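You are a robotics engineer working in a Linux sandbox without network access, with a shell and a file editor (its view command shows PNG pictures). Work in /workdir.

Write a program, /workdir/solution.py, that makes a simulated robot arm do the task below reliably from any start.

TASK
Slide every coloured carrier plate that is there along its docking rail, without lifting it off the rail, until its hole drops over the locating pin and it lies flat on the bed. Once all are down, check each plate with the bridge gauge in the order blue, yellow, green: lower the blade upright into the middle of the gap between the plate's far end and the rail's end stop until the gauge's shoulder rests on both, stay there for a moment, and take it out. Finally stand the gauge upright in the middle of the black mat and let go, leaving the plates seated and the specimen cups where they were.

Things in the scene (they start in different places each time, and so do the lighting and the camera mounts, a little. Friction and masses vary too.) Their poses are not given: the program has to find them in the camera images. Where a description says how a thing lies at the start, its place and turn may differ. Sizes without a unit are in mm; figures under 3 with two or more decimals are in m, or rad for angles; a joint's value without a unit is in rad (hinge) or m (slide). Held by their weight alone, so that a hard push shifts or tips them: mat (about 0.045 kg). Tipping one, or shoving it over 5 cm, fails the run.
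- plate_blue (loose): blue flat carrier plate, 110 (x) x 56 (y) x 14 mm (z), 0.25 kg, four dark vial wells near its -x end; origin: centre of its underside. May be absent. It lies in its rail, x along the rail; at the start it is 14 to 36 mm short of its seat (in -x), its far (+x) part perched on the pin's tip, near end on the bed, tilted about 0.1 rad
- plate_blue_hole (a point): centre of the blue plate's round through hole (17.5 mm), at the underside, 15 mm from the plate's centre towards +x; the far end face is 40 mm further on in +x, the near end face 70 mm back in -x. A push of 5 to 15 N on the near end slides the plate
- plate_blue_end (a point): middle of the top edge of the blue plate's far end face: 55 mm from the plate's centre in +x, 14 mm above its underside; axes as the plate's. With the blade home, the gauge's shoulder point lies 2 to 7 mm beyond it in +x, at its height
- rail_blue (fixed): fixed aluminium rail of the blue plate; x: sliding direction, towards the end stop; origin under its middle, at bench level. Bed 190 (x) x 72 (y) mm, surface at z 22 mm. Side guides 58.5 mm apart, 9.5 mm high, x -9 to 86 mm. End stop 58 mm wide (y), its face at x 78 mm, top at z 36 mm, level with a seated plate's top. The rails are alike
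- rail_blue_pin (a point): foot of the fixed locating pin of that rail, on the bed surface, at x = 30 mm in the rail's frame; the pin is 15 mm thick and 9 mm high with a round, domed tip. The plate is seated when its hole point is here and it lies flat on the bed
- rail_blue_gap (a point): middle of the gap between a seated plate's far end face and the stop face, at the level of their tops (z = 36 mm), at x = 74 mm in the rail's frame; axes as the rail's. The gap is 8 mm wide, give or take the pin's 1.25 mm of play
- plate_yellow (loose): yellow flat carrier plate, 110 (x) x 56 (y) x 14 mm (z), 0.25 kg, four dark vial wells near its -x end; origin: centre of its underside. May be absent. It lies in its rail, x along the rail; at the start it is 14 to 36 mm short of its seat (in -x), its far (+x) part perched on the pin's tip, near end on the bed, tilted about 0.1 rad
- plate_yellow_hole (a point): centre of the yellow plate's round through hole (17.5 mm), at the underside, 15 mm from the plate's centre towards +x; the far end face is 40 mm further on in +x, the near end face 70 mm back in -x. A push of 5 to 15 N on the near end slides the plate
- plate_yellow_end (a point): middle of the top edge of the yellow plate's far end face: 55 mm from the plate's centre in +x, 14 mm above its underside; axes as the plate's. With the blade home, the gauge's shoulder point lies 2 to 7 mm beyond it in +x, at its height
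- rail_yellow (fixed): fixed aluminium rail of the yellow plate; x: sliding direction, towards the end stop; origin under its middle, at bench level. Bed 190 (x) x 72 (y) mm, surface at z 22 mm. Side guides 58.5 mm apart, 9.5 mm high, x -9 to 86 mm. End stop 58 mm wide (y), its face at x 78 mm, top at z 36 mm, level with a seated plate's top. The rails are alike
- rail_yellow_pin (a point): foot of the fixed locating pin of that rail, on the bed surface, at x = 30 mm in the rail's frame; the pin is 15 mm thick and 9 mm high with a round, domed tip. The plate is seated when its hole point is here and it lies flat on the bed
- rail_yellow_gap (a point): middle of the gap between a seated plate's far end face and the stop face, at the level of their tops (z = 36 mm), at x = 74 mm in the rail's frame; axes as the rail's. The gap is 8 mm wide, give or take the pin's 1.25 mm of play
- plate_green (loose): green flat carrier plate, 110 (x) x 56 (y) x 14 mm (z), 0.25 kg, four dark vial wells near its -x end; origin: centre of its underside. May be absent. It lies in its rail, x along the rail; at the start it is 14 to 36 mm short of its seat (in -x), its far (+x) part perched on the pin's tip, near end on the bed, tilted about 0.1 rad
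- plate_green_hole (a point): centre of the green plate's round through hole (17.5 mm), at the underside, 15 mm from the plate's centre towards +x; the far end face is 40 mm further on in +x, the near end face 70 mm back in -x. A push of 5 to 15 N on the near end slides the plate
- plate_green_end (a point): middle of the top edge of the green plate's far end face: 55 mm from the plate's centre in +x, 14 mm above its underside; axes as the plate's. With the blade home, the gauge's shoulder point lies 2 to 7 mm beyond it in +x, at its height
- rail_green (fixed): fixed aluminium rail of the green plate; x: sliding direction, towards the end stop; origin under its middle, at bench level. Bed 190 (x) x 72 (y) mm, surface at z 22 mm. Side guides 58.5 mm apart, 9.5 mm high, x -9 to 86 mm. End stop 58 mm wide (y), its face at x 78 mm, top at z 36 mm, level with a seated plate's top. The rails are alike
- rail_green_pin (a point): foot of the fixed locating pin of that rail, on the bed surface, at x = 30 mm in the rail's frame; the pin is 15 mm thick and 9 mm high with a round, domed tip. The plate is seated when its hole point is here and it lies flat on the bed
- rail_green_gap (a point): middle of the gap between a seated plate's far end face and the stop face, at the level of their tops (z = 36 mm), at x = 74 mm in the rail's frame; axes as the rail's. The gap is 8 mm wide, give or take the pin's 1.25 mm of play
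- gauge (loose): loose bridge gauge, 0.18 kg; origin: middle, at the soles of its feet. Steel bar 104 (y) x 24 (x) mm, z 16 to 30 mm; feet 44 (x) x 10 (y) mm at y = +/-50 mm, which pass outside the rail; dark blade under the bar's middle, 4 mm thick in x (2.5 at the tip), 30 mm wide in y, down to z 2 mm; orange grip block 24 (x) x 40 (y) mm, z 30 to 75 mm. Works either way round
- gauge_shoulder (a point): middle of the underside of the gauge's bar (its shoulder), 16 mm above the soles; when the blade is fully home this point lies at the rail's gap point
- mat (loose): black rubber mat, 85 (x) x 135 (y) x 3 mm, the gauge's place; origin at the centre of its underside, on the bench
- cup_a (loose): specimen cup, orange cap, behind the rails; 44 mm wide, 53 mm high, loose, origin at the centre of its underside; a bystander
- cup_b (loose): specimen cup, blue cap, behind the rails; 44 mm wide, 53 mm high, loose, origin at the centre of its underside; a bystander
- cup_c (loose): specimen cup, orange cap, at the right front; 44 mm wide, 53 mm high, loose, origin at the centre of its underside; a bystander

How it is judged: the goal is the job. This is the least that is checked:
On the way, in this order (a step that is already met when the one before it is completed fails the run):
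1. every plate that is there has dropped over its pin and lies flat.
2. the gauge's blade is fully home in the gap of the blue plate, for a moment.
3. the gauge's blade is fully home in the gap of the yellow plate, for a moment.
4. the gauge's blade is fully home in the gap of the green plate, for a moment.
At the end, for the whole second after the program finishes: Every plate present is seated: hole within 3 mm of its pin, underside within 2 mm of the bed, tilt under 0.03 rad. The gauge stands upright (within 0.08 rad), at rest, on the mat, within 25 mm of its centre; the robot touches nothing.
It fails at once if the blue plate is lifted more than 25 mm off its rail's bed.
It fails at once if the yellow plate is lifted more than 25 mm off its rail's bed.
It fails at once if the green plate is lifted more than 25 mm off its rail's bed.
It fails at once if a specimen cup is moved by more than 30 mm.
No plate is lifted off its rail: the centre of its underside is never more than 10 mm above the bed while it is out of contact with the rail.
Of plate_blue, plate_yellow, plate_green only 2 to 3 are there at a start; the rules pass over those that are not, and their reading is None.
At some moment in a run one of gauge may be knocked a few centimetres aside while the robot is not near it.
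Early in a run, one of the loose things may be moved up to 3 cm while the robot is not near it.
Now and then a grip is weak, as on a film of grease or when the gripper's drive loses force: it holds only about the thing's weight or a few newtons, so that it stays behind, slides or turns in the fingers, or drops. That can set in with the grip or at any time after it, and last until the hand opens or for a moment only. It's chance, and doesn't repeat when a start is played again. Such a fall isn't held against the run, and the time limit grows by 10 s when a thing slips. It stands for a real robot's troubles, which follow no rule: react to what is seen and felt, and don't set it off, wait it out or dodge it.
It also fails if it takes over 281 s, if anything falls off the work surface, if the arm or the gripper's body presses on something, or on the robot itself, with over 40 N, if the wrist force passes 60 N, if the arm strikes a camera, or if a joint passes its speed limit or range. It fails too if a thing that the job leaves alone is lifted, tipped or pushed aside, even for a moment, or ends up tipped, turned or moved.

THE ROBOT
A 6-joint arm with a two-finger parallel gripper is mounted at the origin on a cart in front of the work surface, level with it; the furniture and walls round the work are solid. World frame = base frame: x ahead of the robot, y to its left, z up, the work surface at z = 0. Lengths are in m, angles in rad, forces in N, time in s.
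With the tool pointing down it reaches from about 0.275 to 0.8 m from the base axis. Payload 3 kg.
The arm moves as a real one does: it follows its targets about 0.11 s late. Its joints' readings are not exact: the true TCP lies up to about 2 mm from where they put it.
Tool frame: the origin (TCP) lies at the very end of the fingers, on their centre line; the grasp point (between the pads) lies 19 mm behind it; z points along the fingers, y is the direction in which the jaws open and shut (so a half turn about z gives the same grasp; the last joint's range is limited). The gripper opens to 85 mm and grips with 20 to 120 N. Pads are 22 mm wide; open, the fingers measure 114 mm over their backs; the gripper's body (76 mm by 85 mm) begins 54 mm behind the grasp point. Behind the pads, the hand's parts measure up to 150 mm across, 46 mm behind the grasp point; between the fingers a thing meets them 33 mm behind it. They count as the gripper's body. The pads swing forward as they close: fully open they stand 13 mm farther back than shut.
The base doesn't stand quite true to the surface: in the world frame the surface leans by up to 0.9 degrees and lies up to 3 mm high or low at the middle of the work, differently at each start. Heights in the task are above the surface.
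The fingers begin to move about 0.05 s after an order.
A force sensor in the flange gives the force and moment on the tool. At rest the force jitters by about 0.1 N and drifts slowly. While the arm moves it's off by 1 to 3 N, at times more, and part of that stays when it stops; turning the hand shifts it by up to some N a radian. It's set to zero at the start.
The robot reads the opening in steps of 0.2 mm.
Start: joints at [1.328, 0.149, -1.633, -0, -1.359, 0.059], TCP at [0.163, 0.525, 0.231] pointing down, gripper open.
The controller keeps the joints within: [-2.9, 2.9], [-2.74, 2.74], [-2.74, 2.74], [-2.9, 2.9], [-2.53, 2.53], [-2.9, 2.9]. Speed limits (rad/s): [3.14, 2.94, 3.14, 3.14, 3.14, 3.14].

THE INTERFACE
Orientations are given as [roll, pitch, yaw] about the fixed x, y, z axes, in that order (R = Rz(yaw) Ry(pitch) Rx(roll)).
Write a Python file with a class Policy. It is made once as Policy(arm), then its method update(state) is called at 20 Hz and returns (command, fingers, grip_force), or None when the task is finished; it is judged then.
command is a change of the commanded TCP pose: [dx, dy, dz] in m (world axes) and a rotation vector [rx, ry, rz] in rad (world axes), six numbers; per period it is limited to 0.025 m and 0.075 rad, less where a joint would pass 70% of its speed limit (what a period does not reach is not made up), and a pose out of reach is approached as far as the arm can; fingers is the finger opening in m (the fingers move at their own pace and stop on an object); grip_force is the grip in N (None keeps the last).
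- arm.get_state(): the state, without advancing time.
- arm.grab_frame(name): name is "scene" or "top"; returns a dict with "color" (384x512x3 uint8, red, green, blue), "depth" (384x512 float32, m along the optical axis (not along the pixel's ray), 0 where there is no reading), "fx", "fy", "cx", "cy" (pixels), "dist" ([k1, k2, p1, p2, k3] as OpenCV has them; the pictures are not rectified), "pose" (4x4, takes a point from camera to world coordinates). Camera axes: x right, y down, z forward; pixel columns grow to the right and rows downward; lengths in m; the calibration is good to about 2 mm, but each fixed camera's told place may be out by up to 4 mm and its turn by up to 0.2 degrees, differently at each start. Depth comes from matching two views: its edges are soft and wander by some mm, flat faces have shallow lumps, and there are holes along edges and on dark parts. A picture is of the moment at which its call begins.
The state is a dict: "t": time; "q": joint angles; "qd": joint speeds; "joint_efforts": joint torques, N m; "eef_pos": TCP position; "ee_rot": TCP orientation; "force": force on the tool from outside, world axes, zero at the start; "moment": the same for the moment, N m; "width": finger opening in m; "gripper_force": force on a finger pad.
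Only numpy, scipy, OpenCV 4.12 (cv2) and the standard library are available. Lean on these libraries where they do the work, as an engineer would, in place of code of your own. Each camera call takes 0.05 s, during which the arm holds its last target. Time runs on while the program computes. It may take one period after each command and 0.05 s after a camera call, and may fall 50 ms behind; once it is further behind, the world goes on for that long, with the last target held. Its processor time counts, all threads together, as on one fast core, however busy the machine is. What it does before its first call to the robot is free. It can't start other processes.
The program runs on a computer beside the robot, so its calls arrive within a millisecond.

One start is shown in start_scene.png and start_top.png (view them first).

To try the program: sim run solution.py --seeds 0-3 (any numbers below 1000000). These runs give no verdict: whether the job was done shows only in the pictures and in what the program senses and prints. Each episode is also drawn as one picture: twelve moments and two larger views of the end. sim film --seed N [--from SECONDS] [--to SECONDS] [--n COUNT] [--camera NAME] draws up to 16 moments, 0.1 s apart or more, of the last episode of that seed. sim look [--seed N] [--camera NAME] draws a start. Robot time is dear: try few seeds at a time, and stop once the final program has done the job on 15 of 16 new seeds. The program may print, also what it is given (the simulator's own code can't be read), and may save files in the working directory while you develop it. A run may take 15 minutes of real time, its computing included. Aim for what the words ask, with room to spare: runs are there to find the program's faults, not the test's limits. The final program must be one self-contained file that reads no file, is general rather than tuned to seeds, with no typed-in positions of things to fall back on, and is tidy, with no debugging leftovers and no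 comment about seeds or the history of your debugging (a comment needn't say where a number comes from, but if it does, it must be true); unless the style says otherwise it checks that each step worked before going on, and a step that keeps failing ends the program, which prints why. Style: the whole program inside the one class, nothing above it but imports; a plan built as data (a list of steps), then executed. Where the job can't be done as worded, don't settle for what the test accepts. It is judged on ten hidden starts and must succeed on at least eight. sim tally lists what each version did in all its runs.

View /workdir/start_scene.png

View /workdir/start_top.png

```bash
cd /workdir; ls -la; sim --help; sim run --help; sim look --help; sim film --help; nproc; python3 -c "import cv2,scipy;print(cv2.__version__,scipy.__version__)"; python3 -c "import matplotlib"
```

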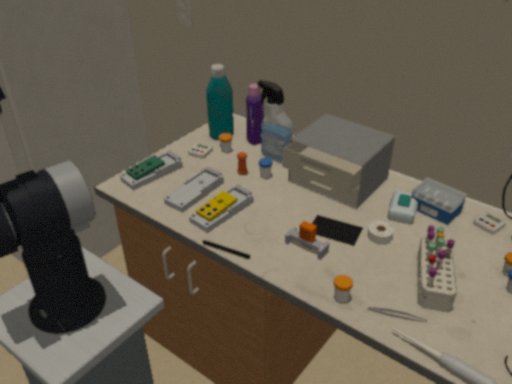

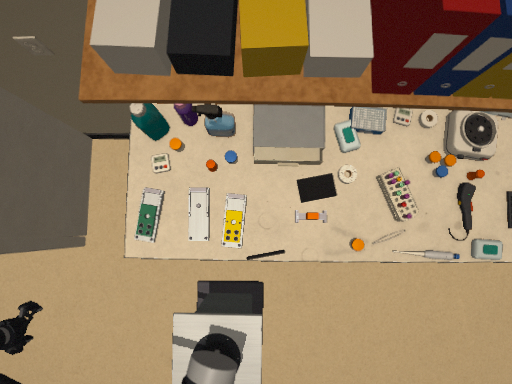

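```text
total 568
drwxr-xr-x  3 agent agent   4096 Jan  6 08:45 .
drwxr-xr-x 23 root  root    4096 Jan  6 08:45 ..
drwxr-xr-x  2 agent agent   4096 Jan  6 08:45 pics
-rw-r--r--  1 agent agent 280778 Jan  1  1970 start_scene.png
-rw-r--r--  1 agent agent 283326 Jan  1  1970 start_top.png
usage: sim [-h] {run,look,film,tally} ...

positional arguments:
  {run,look,film,tally}

options:
  -h, --help            show this help message and exit
usage: sim run [-h] [--seeds SEEDS] [--film] program

positional arguments:
  program

options:
  -h, --help     show this help message and exit
  --seeds SEEDS
  --film
usage: sim look [-h] [--seed SEED] [--camera CAMERA]

options:
  -h, --help       show this help message and exit
  --seed SEED
  --camera CAMERA
usage: sim film [-h] [--seed SEED] [--from START] [--to STOP] [--n N]
                [--camera CAMERA]

options:
  -h, --help       show this help message and exit
  --seed SEED
  --from START
  --to STOP
  --n N
  --camera CAMERA
4
4.12.0 1.16.1
Traceback (most recent call last):
  File "<string>", line 1, in <module>
    import matplotlib
ModuleNotFoundError: No module named 'matplotlib'
```

```bash
cd /workdir; mkdir -p dev data; cat > dev/cap.py <<'E'
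import numpy as np, pickle, time, os
class Policy:
    def __init__(s, arm):
        s.arm=arm
    def update(s, st):
        fr={n:[s.arm.grab_frame(n) for _ in range(4)] for n in ('top','scene')}
        k=len(os.listdir('/workdir/data'))
        pickle.dump((st,fr),open('/workdir/data/cap_%d_%d.pkl'%(k,os.getpid()),'wb'))
        print(k,os.getpid(),st)
        for n in fr:
            f=fr[n][0]; print(n,{a:b for a,b in f.items() if a not in('color','depth')})
        return None
E
time sim run dev/cap.py --seeds 0-5; ls data pics; sim tally
```

```text
seed 0: ran (1.7 s)
  peaks (forces smoothed over 0.04 s; joint_speed as a share of its limit): {'wrist_N': 0.02, 'joint_speed': 0.0}
  printed:
    3 870 {'t': 0.0, 'q': array([ 1.32789879e+00,  1.49609824e-01, -1.63353875e+00,  8.16808448e-05,
           -1.35949750e+00,  5.88944799e-02]), 'qd': array([ 1.26885775e-03, -7.10864305e-04, -2.21893561e-03, -9.79454454e-04,
           -2.63328075e-03,  6.47761158e-05]), 'joint_efforts': array([-1.90691211e-02, -2.55185772e+01,  2.01039437e+01, -7.08400032e-01,
           -1.83213544e-02,  3.23048217e-03]), 'eef_pos': array([0.16338141, 0.52491626, 0.23075049]), 'ee_rot': array([-3.14157495e+00,  1.05628790e-03,  1.26898715e+00]), 'force': array([0., 0., 0.]), 'moment': array([-5.39419678e-05, -7.58980720e-04,  4.59115331e-04]), 'gripper_force': 0.0, 'width': 0.08537399999999999}
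    top {'fx': 379.5838153833179, 'fy': 379.5838153833179, 'cx': 255.35884190379932, 'cy': 193.50654944751292, 'dist': array([-0.08566268,  0.        ,  0.        ,  0.        ,  0.        ]), 'pose': array([[ 0.00410394, -0.99757023,  0.06954702,  0.48519924],
           [-0.99996996, -0.00363662,  0.0068448 , -0.11775115],
           [-0.00657525, -0.06957302, -0.99755519,  1.37403113],
           [ 0.        ,  0.        ,  0.        ,  1.        ]])}
    scene {'fx': 522.6175496199527, 'fy': 522.6175496199527, 'cx': 252.56776137252257, 'cy': 192.2325567063384, 'dist': array([0.01311521, 0.        , 0.        , 0.        , 0.        ]), 'pose': array([[ 0.60021413, -0.48286056,  0.63764306, -0.38645623],
           [-0.79916639, -0.32934663,  0.50285572, -0.87840376],
           [-0.03280361, -0.81140401, -0.58356443,  0.9184566 ],
           [ 0.        ,  0.        ,  0.        ,  1.        ]])}
seed 1: ran (1.7 s)
  peaks (forces smoothed over 0.04 s; joint_speed as a share of its limit): {'wrist_N': 0.02, 'joint_speed': 0.0}
  printed:
    2 871 {'t': 0.0, 'q': array([ 1.32791405e+00,  1.49605722e-01, -1.63354459e+00,  8.16701533e-05,
           -1.35950114e+00,  5.89014053e-02]), 'qd': array([-0.00030536,  0.00042016, -0.00183331, -0.00010091,  0.00244754,
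            0.00175968]), 'joint_efforts': array([-3.18560672e-01, -2.52085937e+01,  2.53913247e+01, -7.29770223e-01,
            1.65842266e-02,  7.42548654e-03]), 'eef_pos': array([0.16337258, 0.52491542, 0.23074986]), 'ee_rot': array([-3.14157528e+00,  1.06165583e-03,  1.26899548e+00]), 'force': array([0., 0., 0.]), 'moment': array([0.00879702, 0.00586434, 0.00331481]), 'gripper_force': 0.0, 'width': 0.08537399999999999}
    top {'fx': 379.5838153833179, 'fy': 379.5838153833179, 'cx': 255.35884190379932, 'cy': 193.50654944751292, 'dist': array([-0.08566268,  0.        ,  0.        ,  0.        ,  0.        ]), 'pose': array([[-0.01928021, -0.99928107,  0.03264369,  0.50409229],
           [-0.99978136,  0.01900501, -0.00871975, -0.11660101],
           [ 0.00809308, -0.03280467, -0.99942901,  1.36908737],
           [ 0.        ,  0.        ,  0.        ,  1.        ]])}
    scene {'fx': 522.6175496199527, 'fy': 522.6175496199527, 'cx': 252.56776137252257, 'cy': 192.2325567063384, 'dist': array([0.01311521, 0.        , 0.        , 0.        , 0.        ]), 'pose': array([[ 0.60985058, -0.47408855,  0.63507662, -0.35980639],
           [-0.7924508 , -0.35447476,  0.4963561 , -0.8521446 ],
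           [-0.01019811, -0.80597003, -0.59186849,  0.9384303 ],
           [ 0.        ,  0.        ,  0.        ,  1.        ]])}
seed 2: ran (1.7 s)
  peaks (forces smoothed over 0.04 s; joint_speed as a share of its limit): {'wrist_N': 0.02, 'joint_speed': 0.0}
  printed:
    1 873 {'t': 0.0, 'q': array([ 1.32790191e+00,  1.49613595e-01, -1.63354006e+00,  8.06645747e-05,
           -1.35949824e+00,  5.89031037e-02]), 'qd': array([-7.98461649e-04, -9.21757099e-04,  1.98069971e-03,  7.13807464e-04,
            4.05756248e-05, -1.55216724e-03]), 'joint_efforts': array([ 5.29087429e-02, -2.56083393e+01,  2.00854262e+01, -7.03154418e-01,
           -2.35976467e-02, -5.74270710e-03]), 'eef_pos': array([0.16337984, 0.52491574, 0.23074782]), 'ee_rot': array([-3.14157629e+00,  1.06205146e-03,  1.26898186e+00]), 'force': array([0., 0., 0.]), 'moment': array([-0.00013504,  0.00127801,  0.00096374]), 'gripper_force': 0.0, 'width': 0.08537399999999999}
    top {'fx': 379.5838153833179, 'fy': 379.5838153833179, 'cx': 255.35884190379932, 'cy': 193.50654944751292, 'dist': array([-0.08566268,  0.        ,  0.        ,  0.        ,  0.        ]), 'pose': array([[-0.02907004, -0.99720273,  0.06885962,  0.46793015],
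           [-0.99946846,  0.03001473,  0.01272416, -0.13880677],
           [-0.01475537, -0.06845313, -0.99754521,  1.39404489],
           [ 0.        ,  0.        ,  0.        ,  1.        ]])}
    scene {'fx': 522.6175496199527, 'fy': 522.6175496199527, 'cx': 252.56776137252257, 'cy': 192.2325567063384, 'dist': array([0.01311521, 0.        , 0.        , 0.        , 0.        ]), 'pose': array([[ 0.61314965, -0.46191304,  0.6408462 , -0.39316789],
           [-0.78995917, -0.35496099,  0.4999672 , -0.88226737],
           [-0.00346597, -0.81279705, -0.58253665,  0.92139941],
           [ 0.        ,  0.        ,  0.        ,  1.        ]])}
seed 3: ran (1.7 s)
  peaks (forces smoothed over 0.04 s; joint_speed as a share of its limit): {'wrist_N': 0.03, 'joint_speed': 0.0}
  printed:
    0 872 {'t': 0.0, 'q': array([ 1.32788597e+00,  1.49611561e-01, -1.63354319e+00,  7.72083213e-05,
           -1.35949332e+00,  5.88998034e-02]), 'qd': array([-0.00095937,  0.00114463,  0.00026601,  0.00113189, -0.00070775,
           -0.00106139]), 'joint_efforts': array([ 3.69960601e-01, -2.55375222e+01,  2.52870588e+01, -6.65665965e-01,
           -1.31976260e-02, -1.11043678e-03]), 'eef_pos': array([0.16338935, 0.52491324, 0.23074757]), 'ee_rot': array([-3.14157944e+00,  1.05803150e-03,  1.26896994e+00]), 'force': array([0., 0., 0.]), 'moment': array([-0.0069254 ,  0.00108471,  0.00527941]), 'gripper_force': 0.0, 'width': 0.08537399999999999}
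    top {'fx': 379.5838153833179, 'fy': 379.5838153833179, 'cx': 255.35884190379932, 'cy': 193.50654944751292, 'dist': array([-0.08566268,  0.        ,  0.        ,  0.        ,  0.        ]), 'pose': array([[-0.01249336, -0.99762057,  0.06780209,  0.46641873],
           [-0.99988343,  0.01305932,  0.00791035, -0.13084028],
           [-0.00877698, -0.06769536, -0.99766743,  1.38658495],
           [ 0.        ,  0.        ,  0.        ,  1.        ]])}
    scene {'fx': 522.6175496199527, 'fy': 522.6175496199527, 'cx': 252.56776137252257, 'cy': 192.2325567063384, 'dist': array([0.01311521, 0.        , 0.        , 0.        , 0.        ]), 'pose': array([[ 0.63383932, -0.42907007,  0.64354222, -0.39560835],
           [-0.77296613, -0.3812585 ,  0.5071147 , -0.86539813],
           [ 0.0277682 , -0.81886558, -0.57331326,  0.91668446],
           [ 0.        ,  0.        ,  0.        ,  1.        ]])}
seed 4: ran (1.7 s)
  peaks (forces smoothed over 0.04 s; joint_speed as a share of its limit): {'wrist_N': 0.02, 'joint_speed': 0.0}
  printed:
    5 905 {'t': 0.0, 'q': array([ 1.32791034e+00,  1.49605214e-01, -1.63354397e+00,  8.47925054e-05,
           -1.35950080e+00,  5.88995781e-02]), 'qd': array([-0.00027928,  0.00064984, -0.00049143, -0.00099534, -0.00102549,
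            0.00027252]), 'joint_efforts': array([-2.31984552e-01, -2.51973621e+01,  2.01857690e+01, -7.19643806e-01,
            3.32596718e-03, -4.32863878e-03]), 'eef_pos': array([0.16337367, 0.5249154 , 0.23075029]), 'ee_rot': array([-3.14157215e+00,  1.06036989e-03,  1.26899294e+00]), 'force': array([0., 0., 0.]), 'moment': array([ 0.00122851, -0.00229773,  0.01075224]), 'gripper_force': 0.0, 'width': 0.08537399999999999}
    top {'fx': 379.5838153833179, 'fy': 379.5838153833179, 'cx': 255.35884190379932, 'cy': 193.50654944751292, 'dist': array([-0.08566268,  0.        ,  0.        ,  0.        ,  0.        ]), 'pose': array([[-0.03153268, -0.99751043,  0.0630764 ,  0.50092017],
           [-0.9994578 ,  0.03087009, -0.01145184, -0.11560991],
           [ 0.00947615, -0.06340331, -0.997943  ,  1.36940976],
           [ 0.        ,  0.        ,  0.        ,  1.        ]])}
    scene {'fx': 522.6175496199527, 'fy': 522.6175496199527, 'cx': 252.56776137252257, 'cy': 192.2325567063384, 'dist': array([0.01311521, 0.        , 0.        , 0.        , 0.        ]), 'pose': array([[ 6.08593217e-01, -4.82362389e-01,  6.30032397e-01,
            -3.66707687e-01],
           [-7.93482088e-01, -3.70654246e-01,  4.82702399e-01,
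            -8.47459443e-01],
           [ 6.86700705e-04, -7.93688828e-01, -6.08323575e-01,
             9.59398398e-01],
           [ 0.00000000e+00,  0.00000000e+00,  0.00000000e+00,
             1.00000000e+00]])}
seed 5: ran (1.7 s)
  peaks (forces smoothed over 0.04 s; joint_speed as a share of its limit): {'wrist_N': 0.03, 'joint_speed': 0.0}
  printed:
    4 908 {'t': 0.0, 'q': array([ 1.32790275e+00,  1.49611893e-01, -1.63354093e+00,  7.75862712e-05,
           -1.35949419e+00,  5.88965106e-02]), 'qd': array([ 6.20759083e-04,  2.25567754e-03, -1.03012248e-03, -1.91183845e-03,
            4.89084652e-04, -9.12124264e-05]), 'joint_efforts': array([-2.64363695e-02, -2.56751532e+01,  2.00635943e+01, -7.03382703e-01,
           -3.67309798e-02,  3.73153773e-03]), 'eef_pos': array([0.16338058, 0.52491666, 0.23074848]), 'ee_rot': array([-3.14157900e+00,  1.05699331e-03,  1.26898994e+00]), 'force': array([0., 0., 0.]), 'moment': array([-0.01034785, -0.00363945, -0.00088282]), 'gripper_force': 0.0, 'width': 0.08537399999999999}
    top {'fx': 379.5838153833179, 'fy': 379.5838153833179, 'cx': 255.35884190379932, 'cy': 193.50654944751292, 'dist': array([-0.08566268,  0.        ,  0.        ,  0.        ,  0.        ]), 'pose': array([[-0.01851877, -0.99684291,  0.07720926,  0.46305398],
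           [-0.99977344,  0.01927296,  0.00903438, -0.1366593 ],
           [-0.01049391, -0.07702446, -0.99697398,  1.39435179],
           [ 0.        ,  0.        ,  0.        ,  1.        ]])}
    scene {'fx': 522.6175496199527, 'fy': 522.6175496199527, 'cx': 252.56776137252257, 'cy': 192.2325567063384, 'dist': array([0.01311521, 0.        , 0.        , 0.        , 0.        ]), 'pose': array([[ 0.59765743, -0.46440702,  0.65355315, -0.38049468],
           [-0.80145358, -0.32383563,  0.50279484, -0.85615716],
           [-0.02185766, -0.82429158, -0.56574344,  0.91392515],
           [ 0.        ,  0.        ,  0.        ,  1.        ]])}
6 run
data:
cap_0_872.pkl
cap_1_873.pkl
cap_2_871.pkl
cap_3_870.pkl
cap_4_908.pkl
cap_5_905.pkl

pics:
version 1, dev/cap.py: 6 runs, on seeds 0-5; peak wrist force 0 N, highest fall 0 mm, largest shift of a thing to be left alone 0 mm
The program as it stands hasn't run.

real	0m30.539s
user	0m0.036s
sys	0m0.024s
```

```bash
cd /workdir; cd data; mv cap_3_870.pkl s0.pkl; mv cap_2_871.pkl s1.pkl; mv cap_1_873.pkl s2.pkl; mv cap_0_872.pkl s3.pkl; mv cap_5_905.pkl s4.pkl; mv cap_4_908.pkl s5.pkl; cd ..
cat > dev/v.py <<'E'
import pickle,numpy as np,cv2
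T=[];S=[]
for s in range(6):
    st,fr=pickle.load(open(f'data/s{s}.pkl','rb'))
    T.append(cv2.resize(fr['top'][0]['color'][120:290,110:400,::-1],None,fx=3,fy=3,interpolation=cv2.INTER_CUBIC))
    S.append(cv2.resize(fr['scene'][0]['color'][110:310,100:390,::-1],None,fx=3,fy=3,interpolation=cv2.INTER_CUBIC))
    a=[f['color'].astype(float) for f in fr['top']]; d=[f['depth'] for f in fr['top']]
    print(np.std(a[0]-a[1])/1.41, np.median(np.abs(d[0]-d[1])[150:250,150:350]))
g=lambda L:np.vstack([np.hstack(L[i:i+2]) for i in (0,2,4)])
cv2.imwrite('dev/t.png',g(T));cv2.imwrite('dev/s.png',g(S))
E
python3 dev/v.py; ls pics
```

View /workdir/dev/t.png

View /workdir/dev/s.png

```text
1.4464085481516538 0.0031706095
1.5274325857209887 0.0031181574
1.5284246715683982 0.0032315254
1.4854123159292807 0.0031896234
1.48416912069918 0.0032420158
1.5142703284521792 0.0032082796
```

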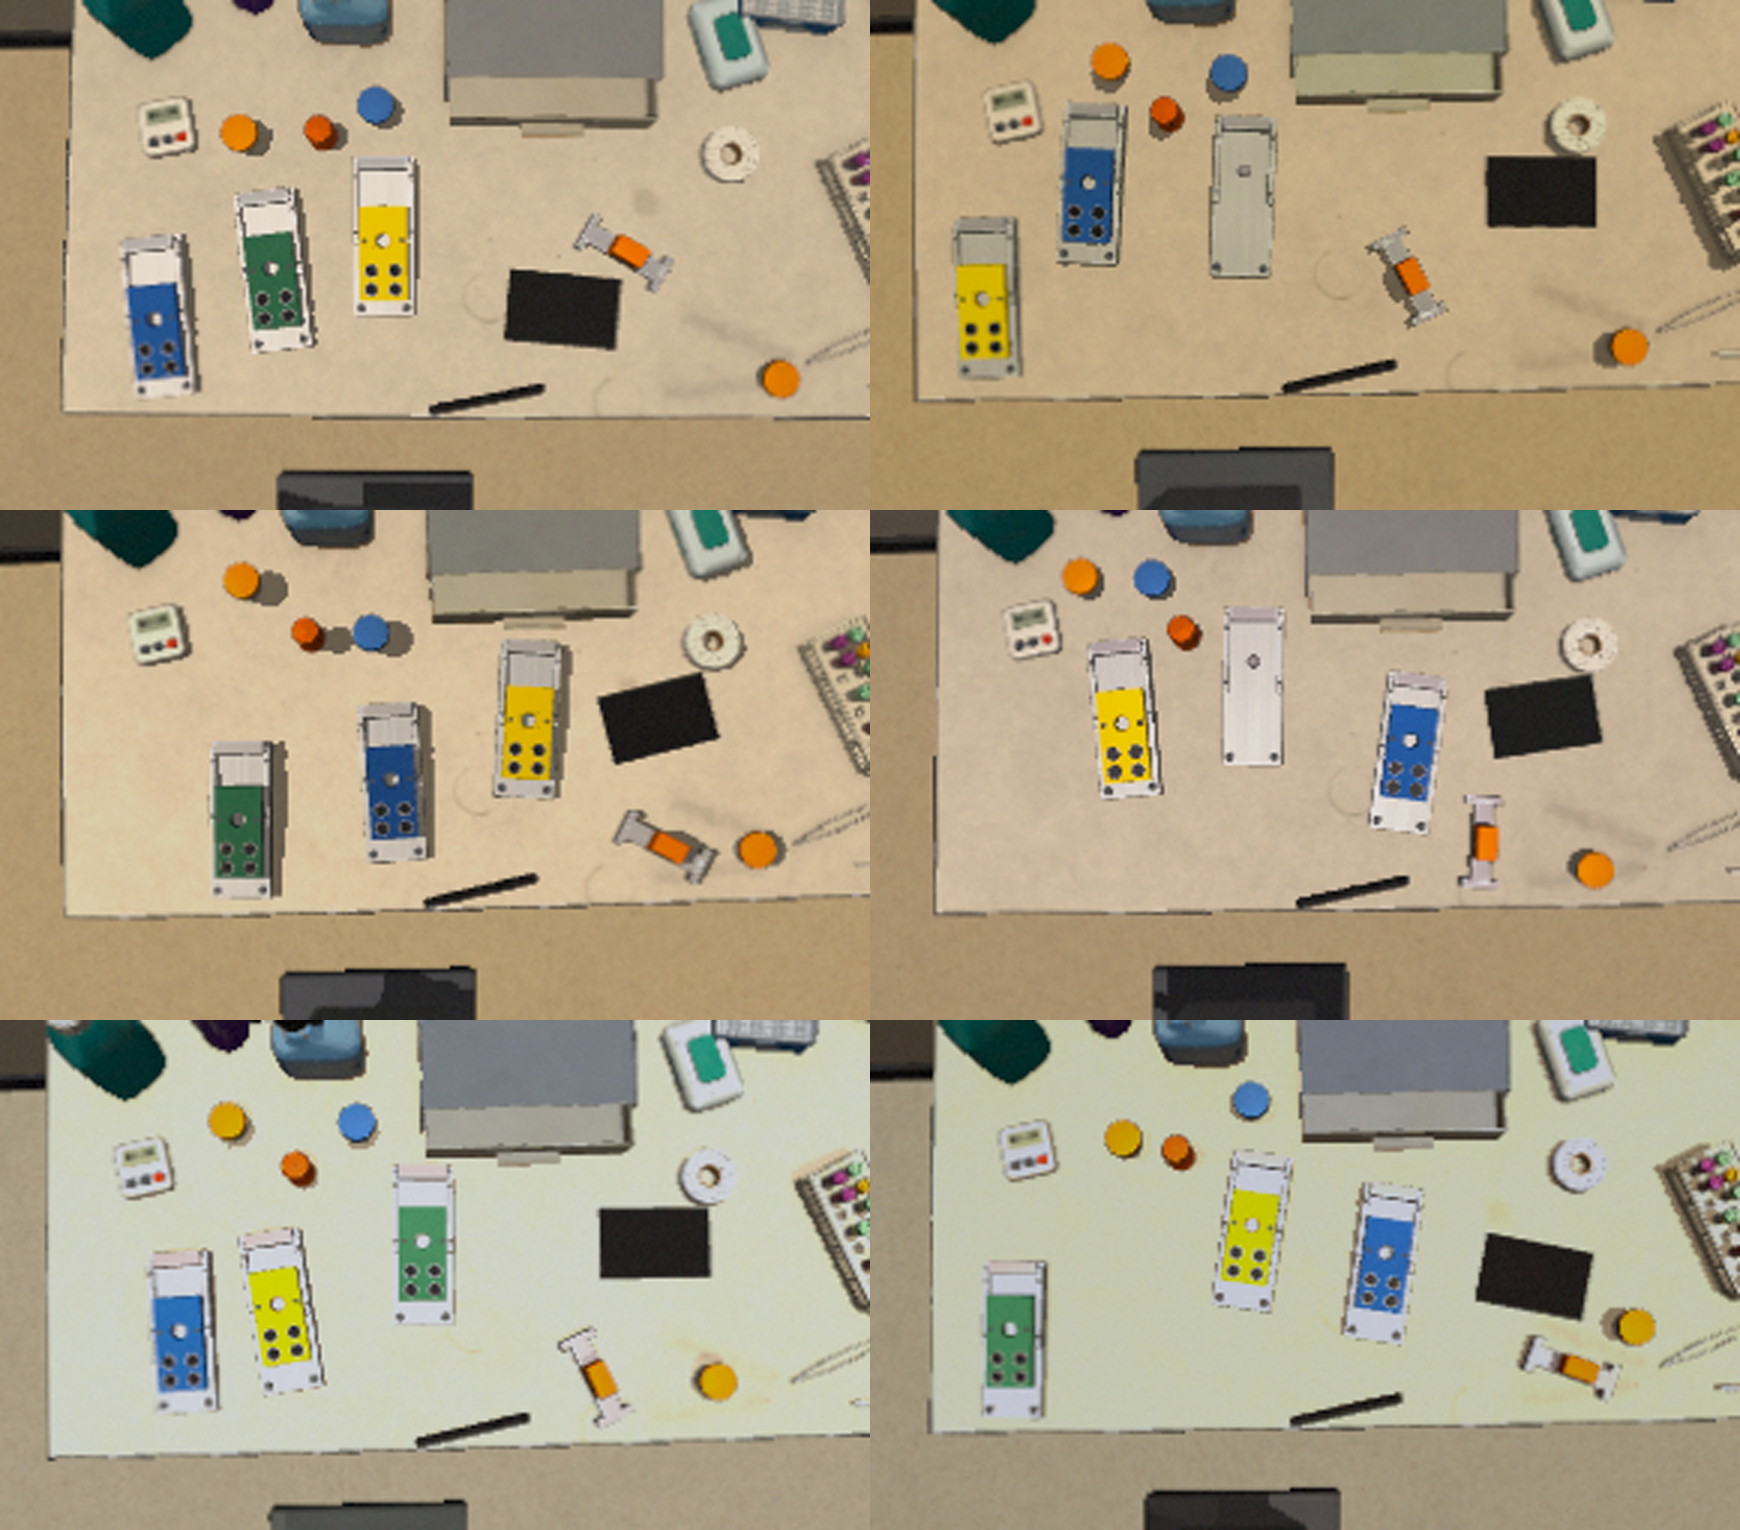

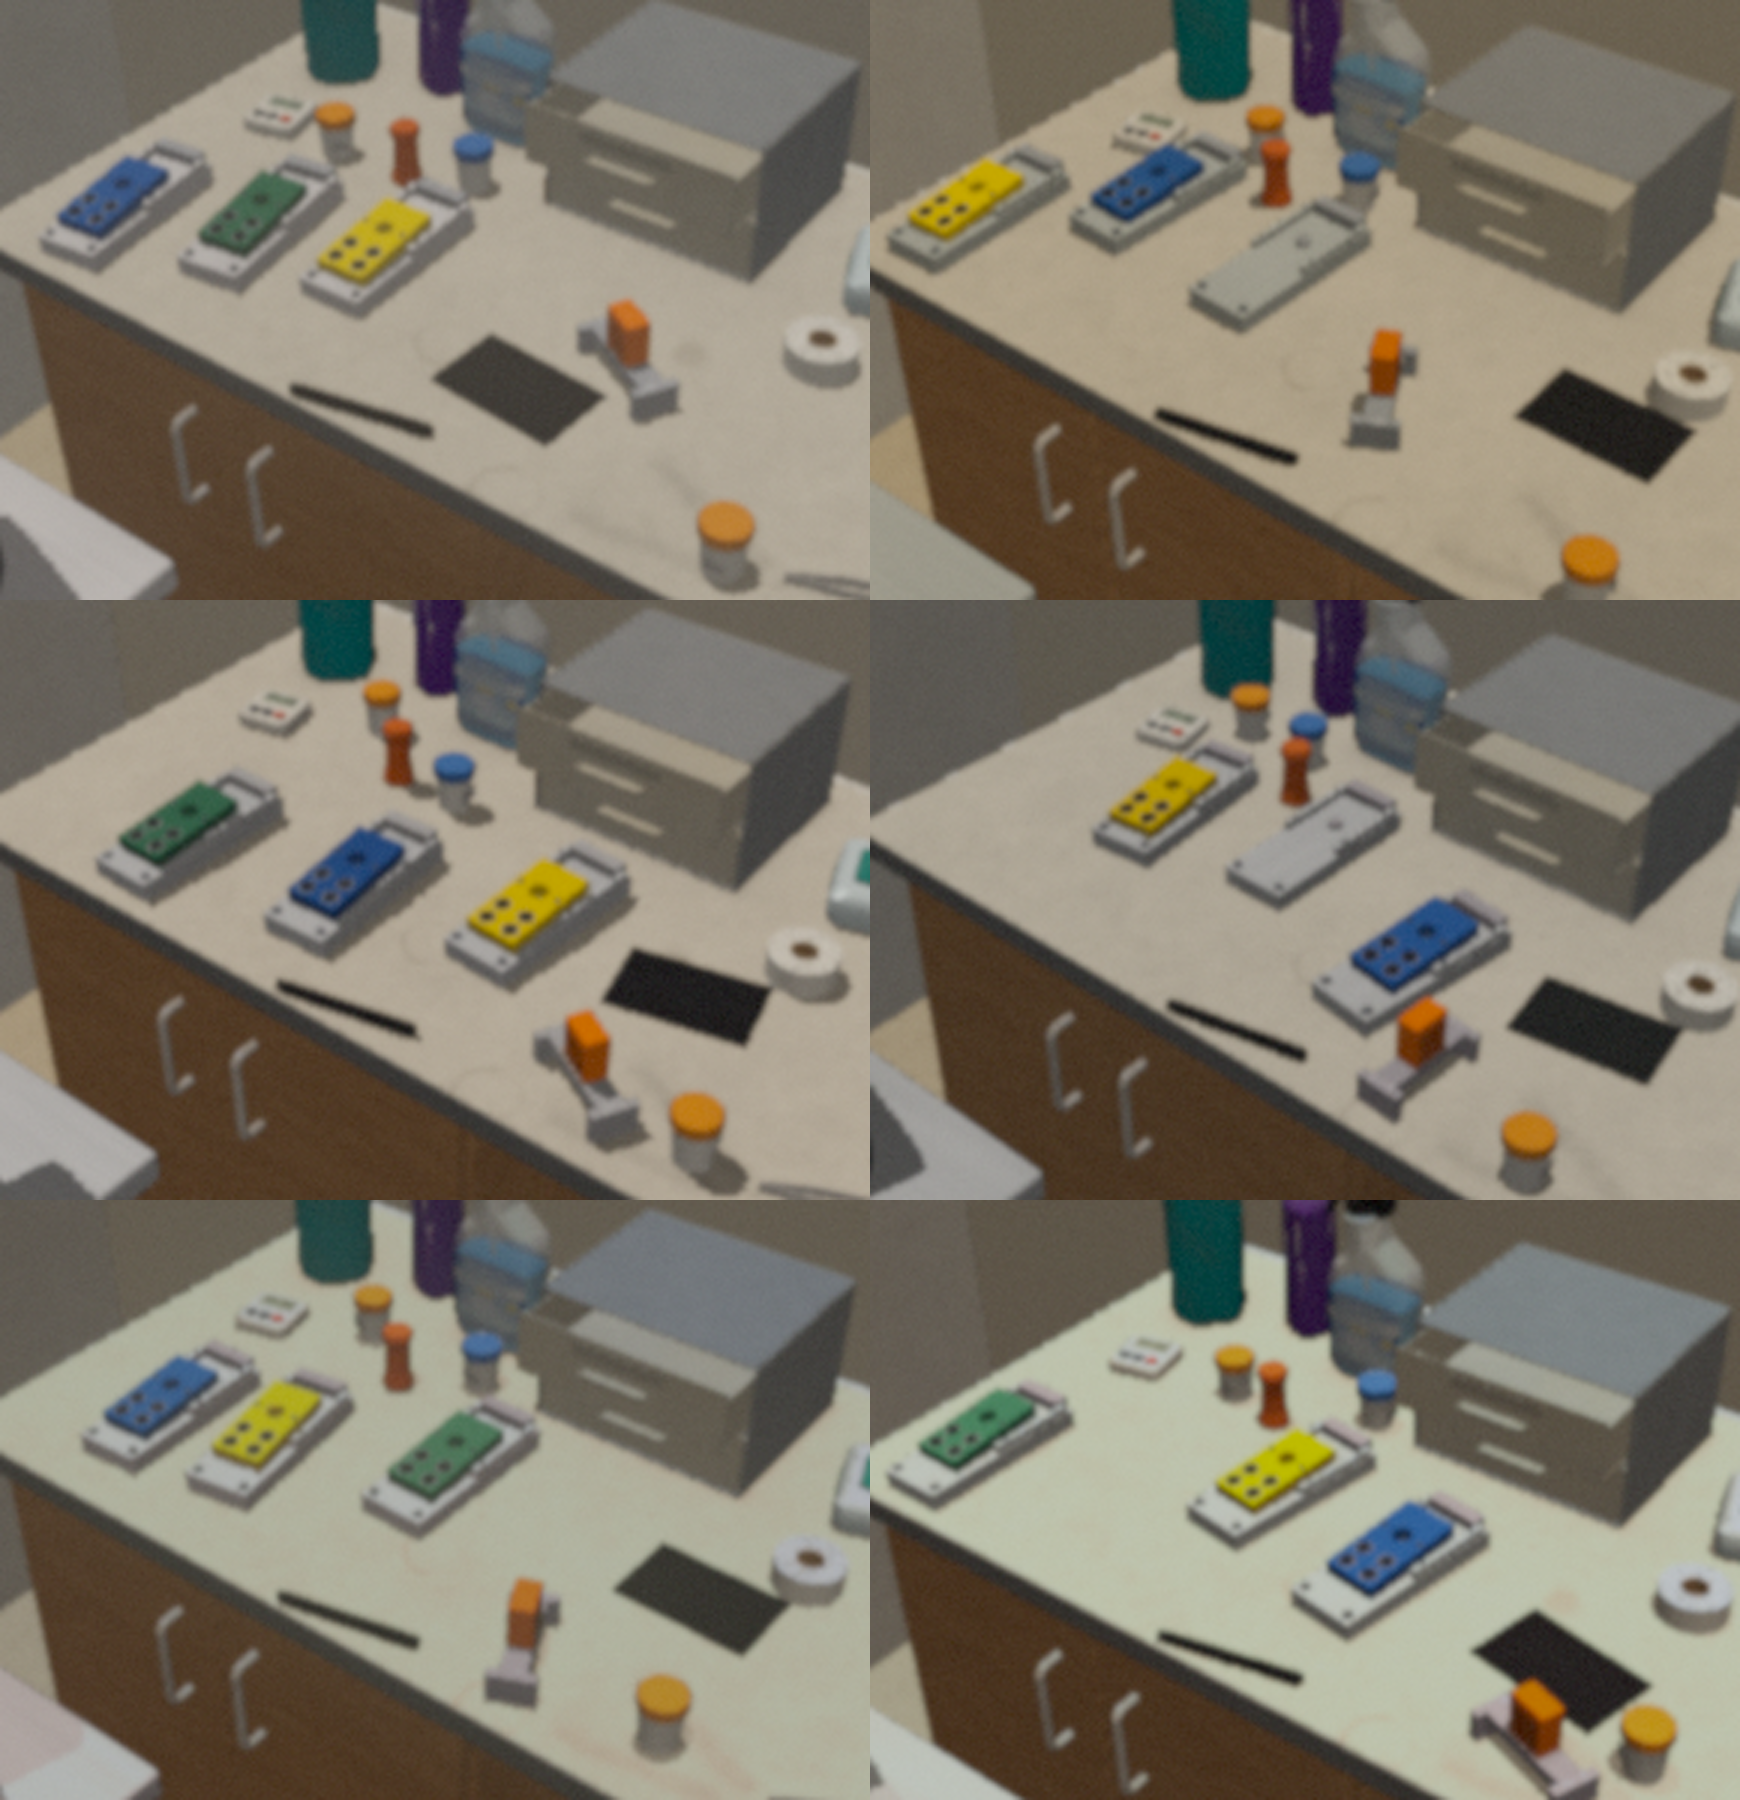

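```bash
cd /workdir; cat > dev/v2.py <<'E'
import pickle,numpy as np,cv2,sys
def K(f): return np.array([[f['fx'],0,f['cx']],[0,f['fy'],f['cy']],[0,0,1]])
def cloud(f,d):
    v,u=np.mgrid[:384,:512]
    n=cv2.undistortPoints(np.stack([u,v],-1).reshape(-1,1,2).astype(float),K(f),f['dist']).reshape(384,512,2)
    r=np.dstack([n,np.ones((384,512))])*d[...,None]
    return r@f['pose'][:3,:3].T+f['pose'][:3,3]
def proj(f,P):
    T=np.linalg.inv(f['pose']); c=P@T[:3,:3].T+T[:3,3]; n=c[...,:2]/c[...,2:]
    n=n*(1+f['dist'][0]*(n**2).sum(-1,keepdims=True))
    return (n*f['fx']+[f['cx'],f['cy']]).astype(np.float32)
if __name__=='__main__':
  out=[]
  for s in (2,5):
    st,fr=pickle.load(open(f'data/s{s}.pkl','rb'))
    X,Y=np.meshgrid(np.arange(.8,.25,-.001),np.arange(.4,-.5,-.001),indexing='ij')
    row=[]
    for n in('top',):
        f=fr[n][0]
        D=np.array([g['depth'] for g in fr[n]]); d=D.sum(0)/np.maximum((D>0).sum(0),1)
        c=np.mean([g['color'] for g in fr[n]],0).astype(np.uint8)
        P=cloud(f,d); uv=proj(f,np.dstack([X,Y,X*0+.03]))
        z=cv2.remap(P[...,2].astype(np.float32),uv,None,cv2.INTER_NEAREST)
        h=cv2.applyColorMap(np.clip((z+.01)/.1*255,0,255).astype(np.uint8),cv2.COLORMAP_TURBO);h[z>.5]=0
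        row+=[cv2.remap(c[...,::-1],uv,None,cv2.INTER_CUBIC),h]
    out.append(np.hstack(row))
  cv2.imwrite('dev/t.png',np.vstack(out))
  for s in range(6):
    st,fr=pickle.load(open(f'data/s{s}.pkl','rb'))
    for n in fr:
      for f in fr[n][:2]:
        P=cloud(f,f['depth']).reshape(-1,3); P=P[(P[:,0]>.33)&(P[:,0]<.7)&(P[:,1]>-.5)&(P[:,1]<.33)&(abs(P[:,2])<.02)]
        A=np.c_[P[:,0]-.5,P[:,1],np.ones(len(P))];w=np.ones(len(P),bool)
        for t in (.015,.01,.007,.007):
            c=np.linalg.lstsq(A[w],P[w,2],rcond=None)[0];w=abs(A@c-P[:,2])<t
        print(s,n,c.round(4),np.std((A@c-P[:,2])[w]).round(4))
E
python3 dev/v2.py
```

View /workdir/dev/t.png

```text
0 top [-0.0016  0.0088  0.0044] 0.0031
0 top [-0.0012  0.008   0.0042] 0.0031
0 scene [0.0011 0.0129 0.0099] 0.0031
0 scene [0.0024 0.0117 0.0094] 0.003
1 top [-0.0101  0.0008 -0.0038] 0.0032
1 top [-0.01    0.0015 -0.0036] 0.0031
1 scene [-0.0075  0.      0.0027] 0.0029
1 scene [-0.0091 -0.0006  0.0028] 0.003
2 top [0.0069 0.0082 0.0058] 0.0031
2 top [0.0043 0.0096 0.0061] 0.0032
2 scene [0.0067 0.0121 0.0043] 0.0032
2 scene [0.0059 0.0117 0.0044] 0.0032
3 top [ 0.0172  0.002  -0.0012] 0.0032
3 top [ 0.0189  0.0013 -0.001 ] 0.0032
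3 scene [ 0.0238  0.0008 -0.0066] 0.0031
3 scene [ 0.0263  0.001  -0.0062] 0.0031
4 top [-0.0101 -0.0028  0.0006] 0.0031
4 top [-0.0101 -0.0028  0.0006] 0.0031
4 scene [-0.0055 -0.0025  0.0027] 0.0031
4 scene [-0.0029 -0.0037  0.0026] 0.0031
5 top [-0.0022  0.0119 -0.002 ] 0.0032
5 top [-0.0005  0.0116 -0.0022] 0.0032
5 scene [0.0074 0.0147 0.    ] 0.003
5 scene [ 0.0024  0.0114 -0.0012] 0.003
```

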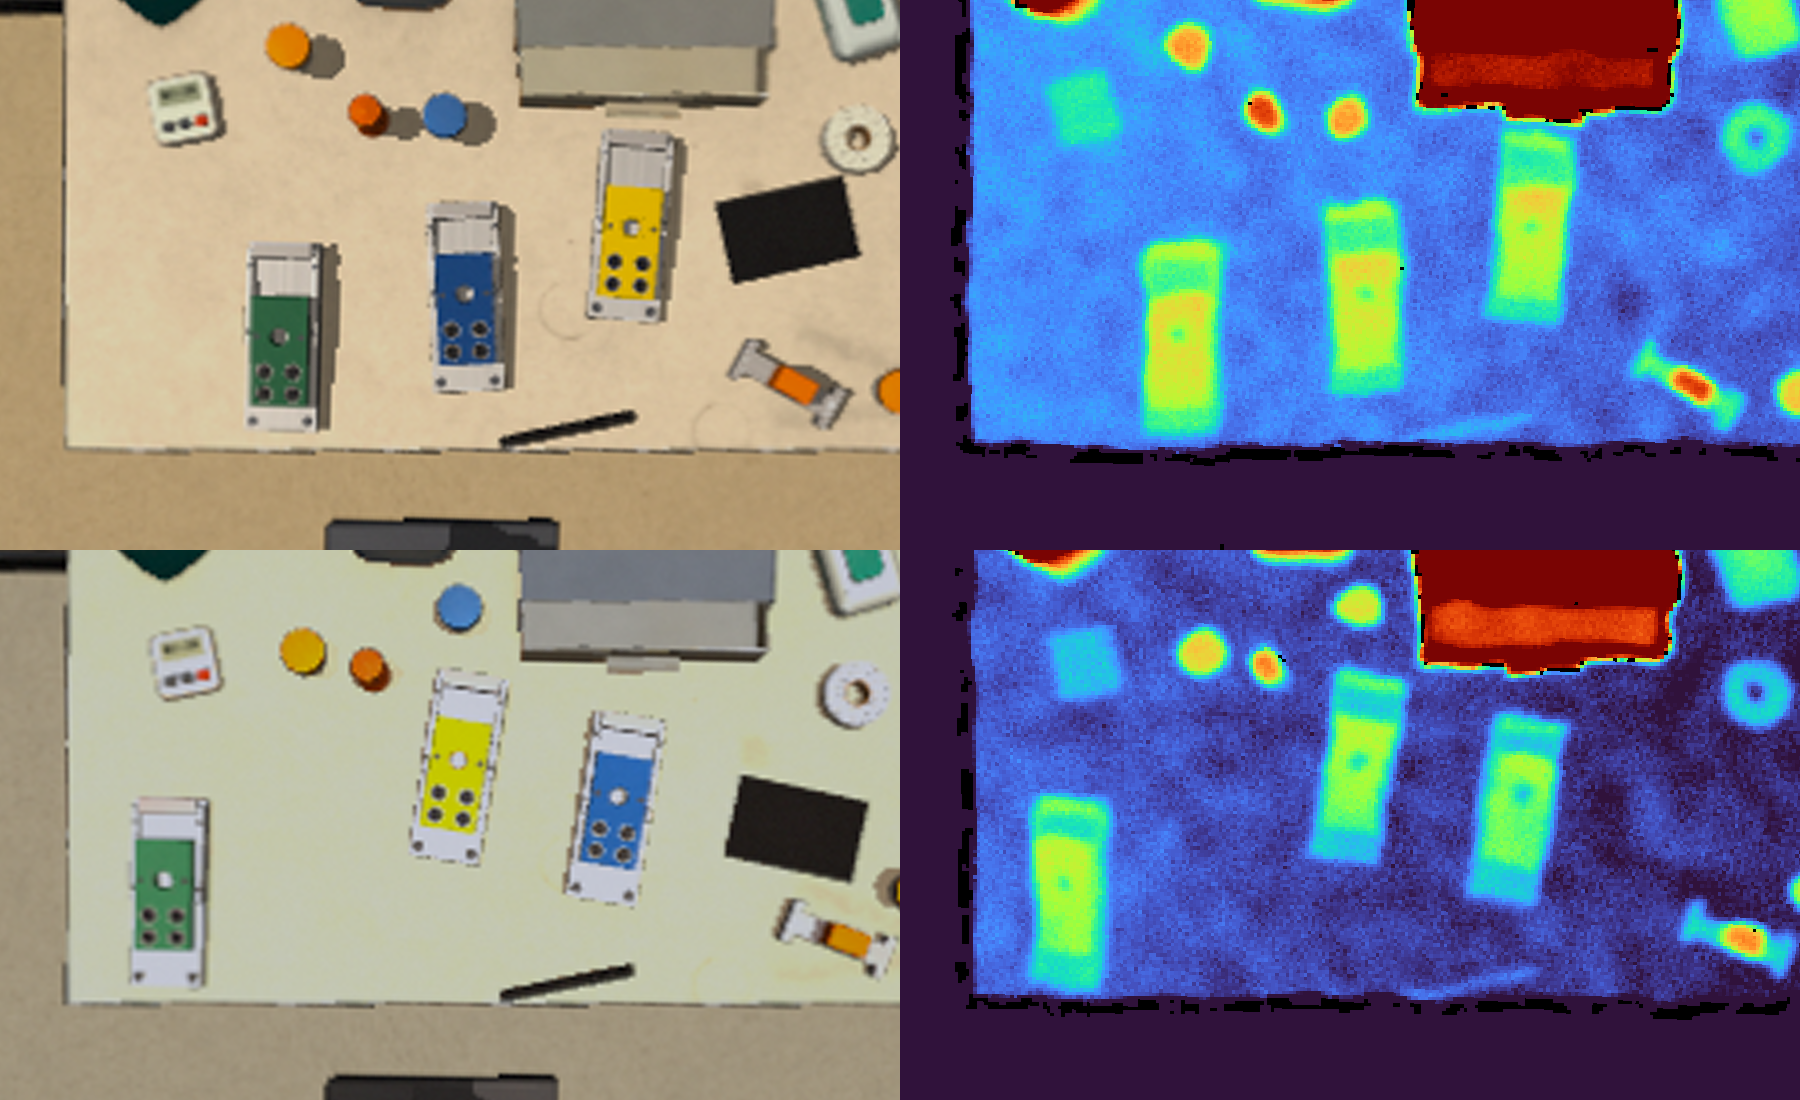

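```bash
cd /workdir; cat > dev/v3.py <<'E'
import sys;sys.path.insert(0,'dev')
from v2 import *
ims=[]
for s in (2,3):
  st,fr=pickle.load(open(f'data/s{s}.pkl','rb'))
  im=np.full((800,1200,3),255,np.uint8)
  for n,col in (('top',(0,0,255)),('scene',(255,0,0))):
    for f in fr[n]:
        P=cloud(f,f['depth']).reshape(-1,3); P=P[(P[:,1]>-.19)&(P[:,1]<-.10)]
        for p in P:
            cv2.circle(im,(int((p[0]-.4)*2000),int(780-p[2]*1200)),1,col,-1)
  for x in np.arange(.4,1,.05): cv2.line(im,(int((x-.4)*2000),0),(int((x-.4)*2000),800),(0,160,0));cv2.putText(im,'%.2f'%x,(int((x-.4)*2000),15),0,.5,(0,0,0))
  for z in np.arange(0,.65,.05): cv2.line(im,(0,int(780-z*1200)),(1200,int(780-z*1200)),(0,160,0));cv2.putText(im,'%.2f'%z,(0,int(780-z*1200)),0,.5,(0,0,0))
  ims.append(im)
cv2.imwrite('dev/t.png',np.vstack(ims))
ims=[]
for s in range(6):
  st,fr=pickle.load(open(f'data/s{s}.pkl','rb'))
  c=np.mean([g['color'] for g in fr['top']],0).astype(np.uint8)
  h=cv2.cvtColor(c,cv2.COLOR_RGB2HSV)
  m=((h[...,1]>90)&(h[...,2]>40)).astype(np.uint8); m[:130]=0;m[262:]=0;m[:,380:]=0;m[:,:128]=0
  n,l,stt,ce=cv2.connectedComponentsWithStats(cv2.erode(m,np.ones((2,2))))
  print(s,'bench',c[240,270],h[240,270])
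  for i in range(1,n):
    if stt[i,4]>35: print('  ',ce[i].round(),stt[i,4],np.median(h[l==i],0),np.median(c[l==i],0))
E
python3 dev/v3.py
```

View /workdir/dev/t.png

```text
0 bench [209 189 158] [ 18  62 209]
   [160. 134.] 107 [ 89. 245.  51.] [ 2. 51. 49.]
   [355. 135.] 65 [ 84. 184. 113.] [ 31. 113.  95.]
   [130. 159.] 155 [ 18.  93. 173.] [173. 148. 110.]
   [235. 155.] 91 [107. 160. 158.] [ 59. 103. 158.]
   [190. 164.] 110 [ 17. 255. 227.] [227. 127.   0.]
   [217. 164.] 88 [ 12. 251. 194.] [194.  79.   3.]
   [130. 207.] 95 [ 18.  92. 175.] [175. 149. 111.]
   [238. 202.] 359 [ 25. 255. 231.] [231. 194.   0.]
   [200. 209.] 236 [ 71. 129. 100.] [ 49. 100.  68.]
   [320. 204.] 82 [ 14. 255. 234.] [234.  109.5   0. ]
   [162. 228.] 311 [107. 191. 143.] [ 36.  84. 143.]
   [132. 253.] 53 [ 18.  93. 174.] [174. 149. 111.]
   [370. 246.] 114 [ 16.  255.  218.5] [218.5 120.    0. ]
   [322. 261.] 50 [ 18.  93. 174.] [174. 149. 111.]
1 bench [194 171 132] [ 19  81 194]
   [190. 140.] 114 [ 16. 255. 215.] [215. 117.   0.]
   [230. 144.] 86 [106.  153.5 140. ] [ 56.  96. 140.]
   [209. 158.] 91 [ 11. 255. 195.] [195.  75.   0.]
   [183. 182.] 278 [106. 187. 121.] [ 33.  75. 121.]
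   [291. 212.] 81 [ 14. 255. 216.] [216. 104.   0.]
   [148. 223.] 414 [ 25. 255. 211.] [211. 180.   0.]
   [363. 236.] 122 [ 16. 255. 215.] [215. 117.   0.]
   [265. 257.] 2291 [ 19. 108. 173.] [173. 146. 100.]
2 bench [218 198 162] [ 19  66 218]
   [265. 254.] 1916 [ 18.  97. 179.] [179. 152. 111.]
   [191. 144.] 108 [ 17. 255. 220.] [220. 124.   0.]
   [213. 162.] 83 [ 12. 254. 194.] [194.  78.   1.]
   [234. 161.] 83 [106. 160. 154.] [ 57. 101. 154.]
   [286. 193.] 373 [ 24. 255. 219.] [219. 177.   0.]
   [240. 210.] 268 [107. 192. 118.] [ 29.  67. 118.]
   [190. 222.] 227 [ 70. 130.  95.] [47. 95. 63.]
   [333. 232.] 81 [ 14. 255. 221.] [221. 103.   0.]
   [363. 233.] 115 [ 16. 255. 220.] [220. 119.   0.]
3 bench [206 185 159] [ 17  58 206]
   [158. 133.] 67 [ 89. 244.  47.] [ 2. 47. 46.]
   [180. 142.] 104 [ 17. 255. 223.] [223. 123.   0.]
   [204. 143.] 90 [107.  163.  162.5] [ 59.  103.5 162.5]
   [215. 161.] 82 [ 12.  249.  195.5] [195.5  79.    4. ]
   [194. 193.] 323 [ 25. 255. 236.] [236. 199.   0.]
   [290. 197.] 277 [107. 196. 160.] [ 37.  90. 160.]
   [315. 231.] 85 [ 15. 255. 237.] [237. 119.   0.]
   [352. 240.] 110 [ 17. 255. 226.] [226.  127.5   0. ]
4 bench [205 209 191] [ 37  22 209]
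   [149. 136.] 281 [ 89. 244.  44.] [ 2. 44. 41.]
   [215. 132.] 61 [102. 120. 114.] [ 59.  92. 114.]
   [346. 135.] 71 [ 84. 190. 145.] [ 36. 145. 122.]
   [186. 154.] 101 [ 23. 255. 210.] [210. 160.   0.]
   [229. 154.] 94 [106. 160. 196.] [ 73. 129. 196.]
   [210. 170.] 82 [ 14.  244.  206.5] [206.5 101.    7. ]
   [250. 193.] 211 [ 70. 124. 143.] [ 74. 143.  97.]
   [203. 217.] 341 [ 30. 255. 210.] [207. 210.   0.]
   [170. 225.] 306 [105. 195. 177.] [ 42. 108. 177.]
   [310. 240.] 76 [ 20. 255. 211.] [211. 140.   0.]
   [349. 241.] 109 [ 23. 255. 210.] [210. 158.   0.]
5 bench [196 198 174] [ 33  31 198]
   [347. 133.] 44 [ 82.  189.  137.5] [ 36.  137.5 111. ]
   [237. 147.] 86 [106. 154. 182.] [ 72. 122. 182.]
   [194. 160.] 99 [ 23. 255. 199.] [199. 152.   0.]
   [213. 164.] 81 [ 14. 249. 196.] [196.  96.   5.]
   [237. 190.] 304 [ 30. 255. 199.] [196. 199.   0.]
   [282. 199.] 292 [107. 192. 174.] [ 43. 102. 174.]
   [156. 222.] 214 [ 69. 127. 131.] [ 66. 131.  86.]
   [365. 222.] 104 [ 23. 255. 198.] [198. 153.   0.]
   [346. 236.] 70 [ 20. 255. 199.] [199. 131.   0.]
```

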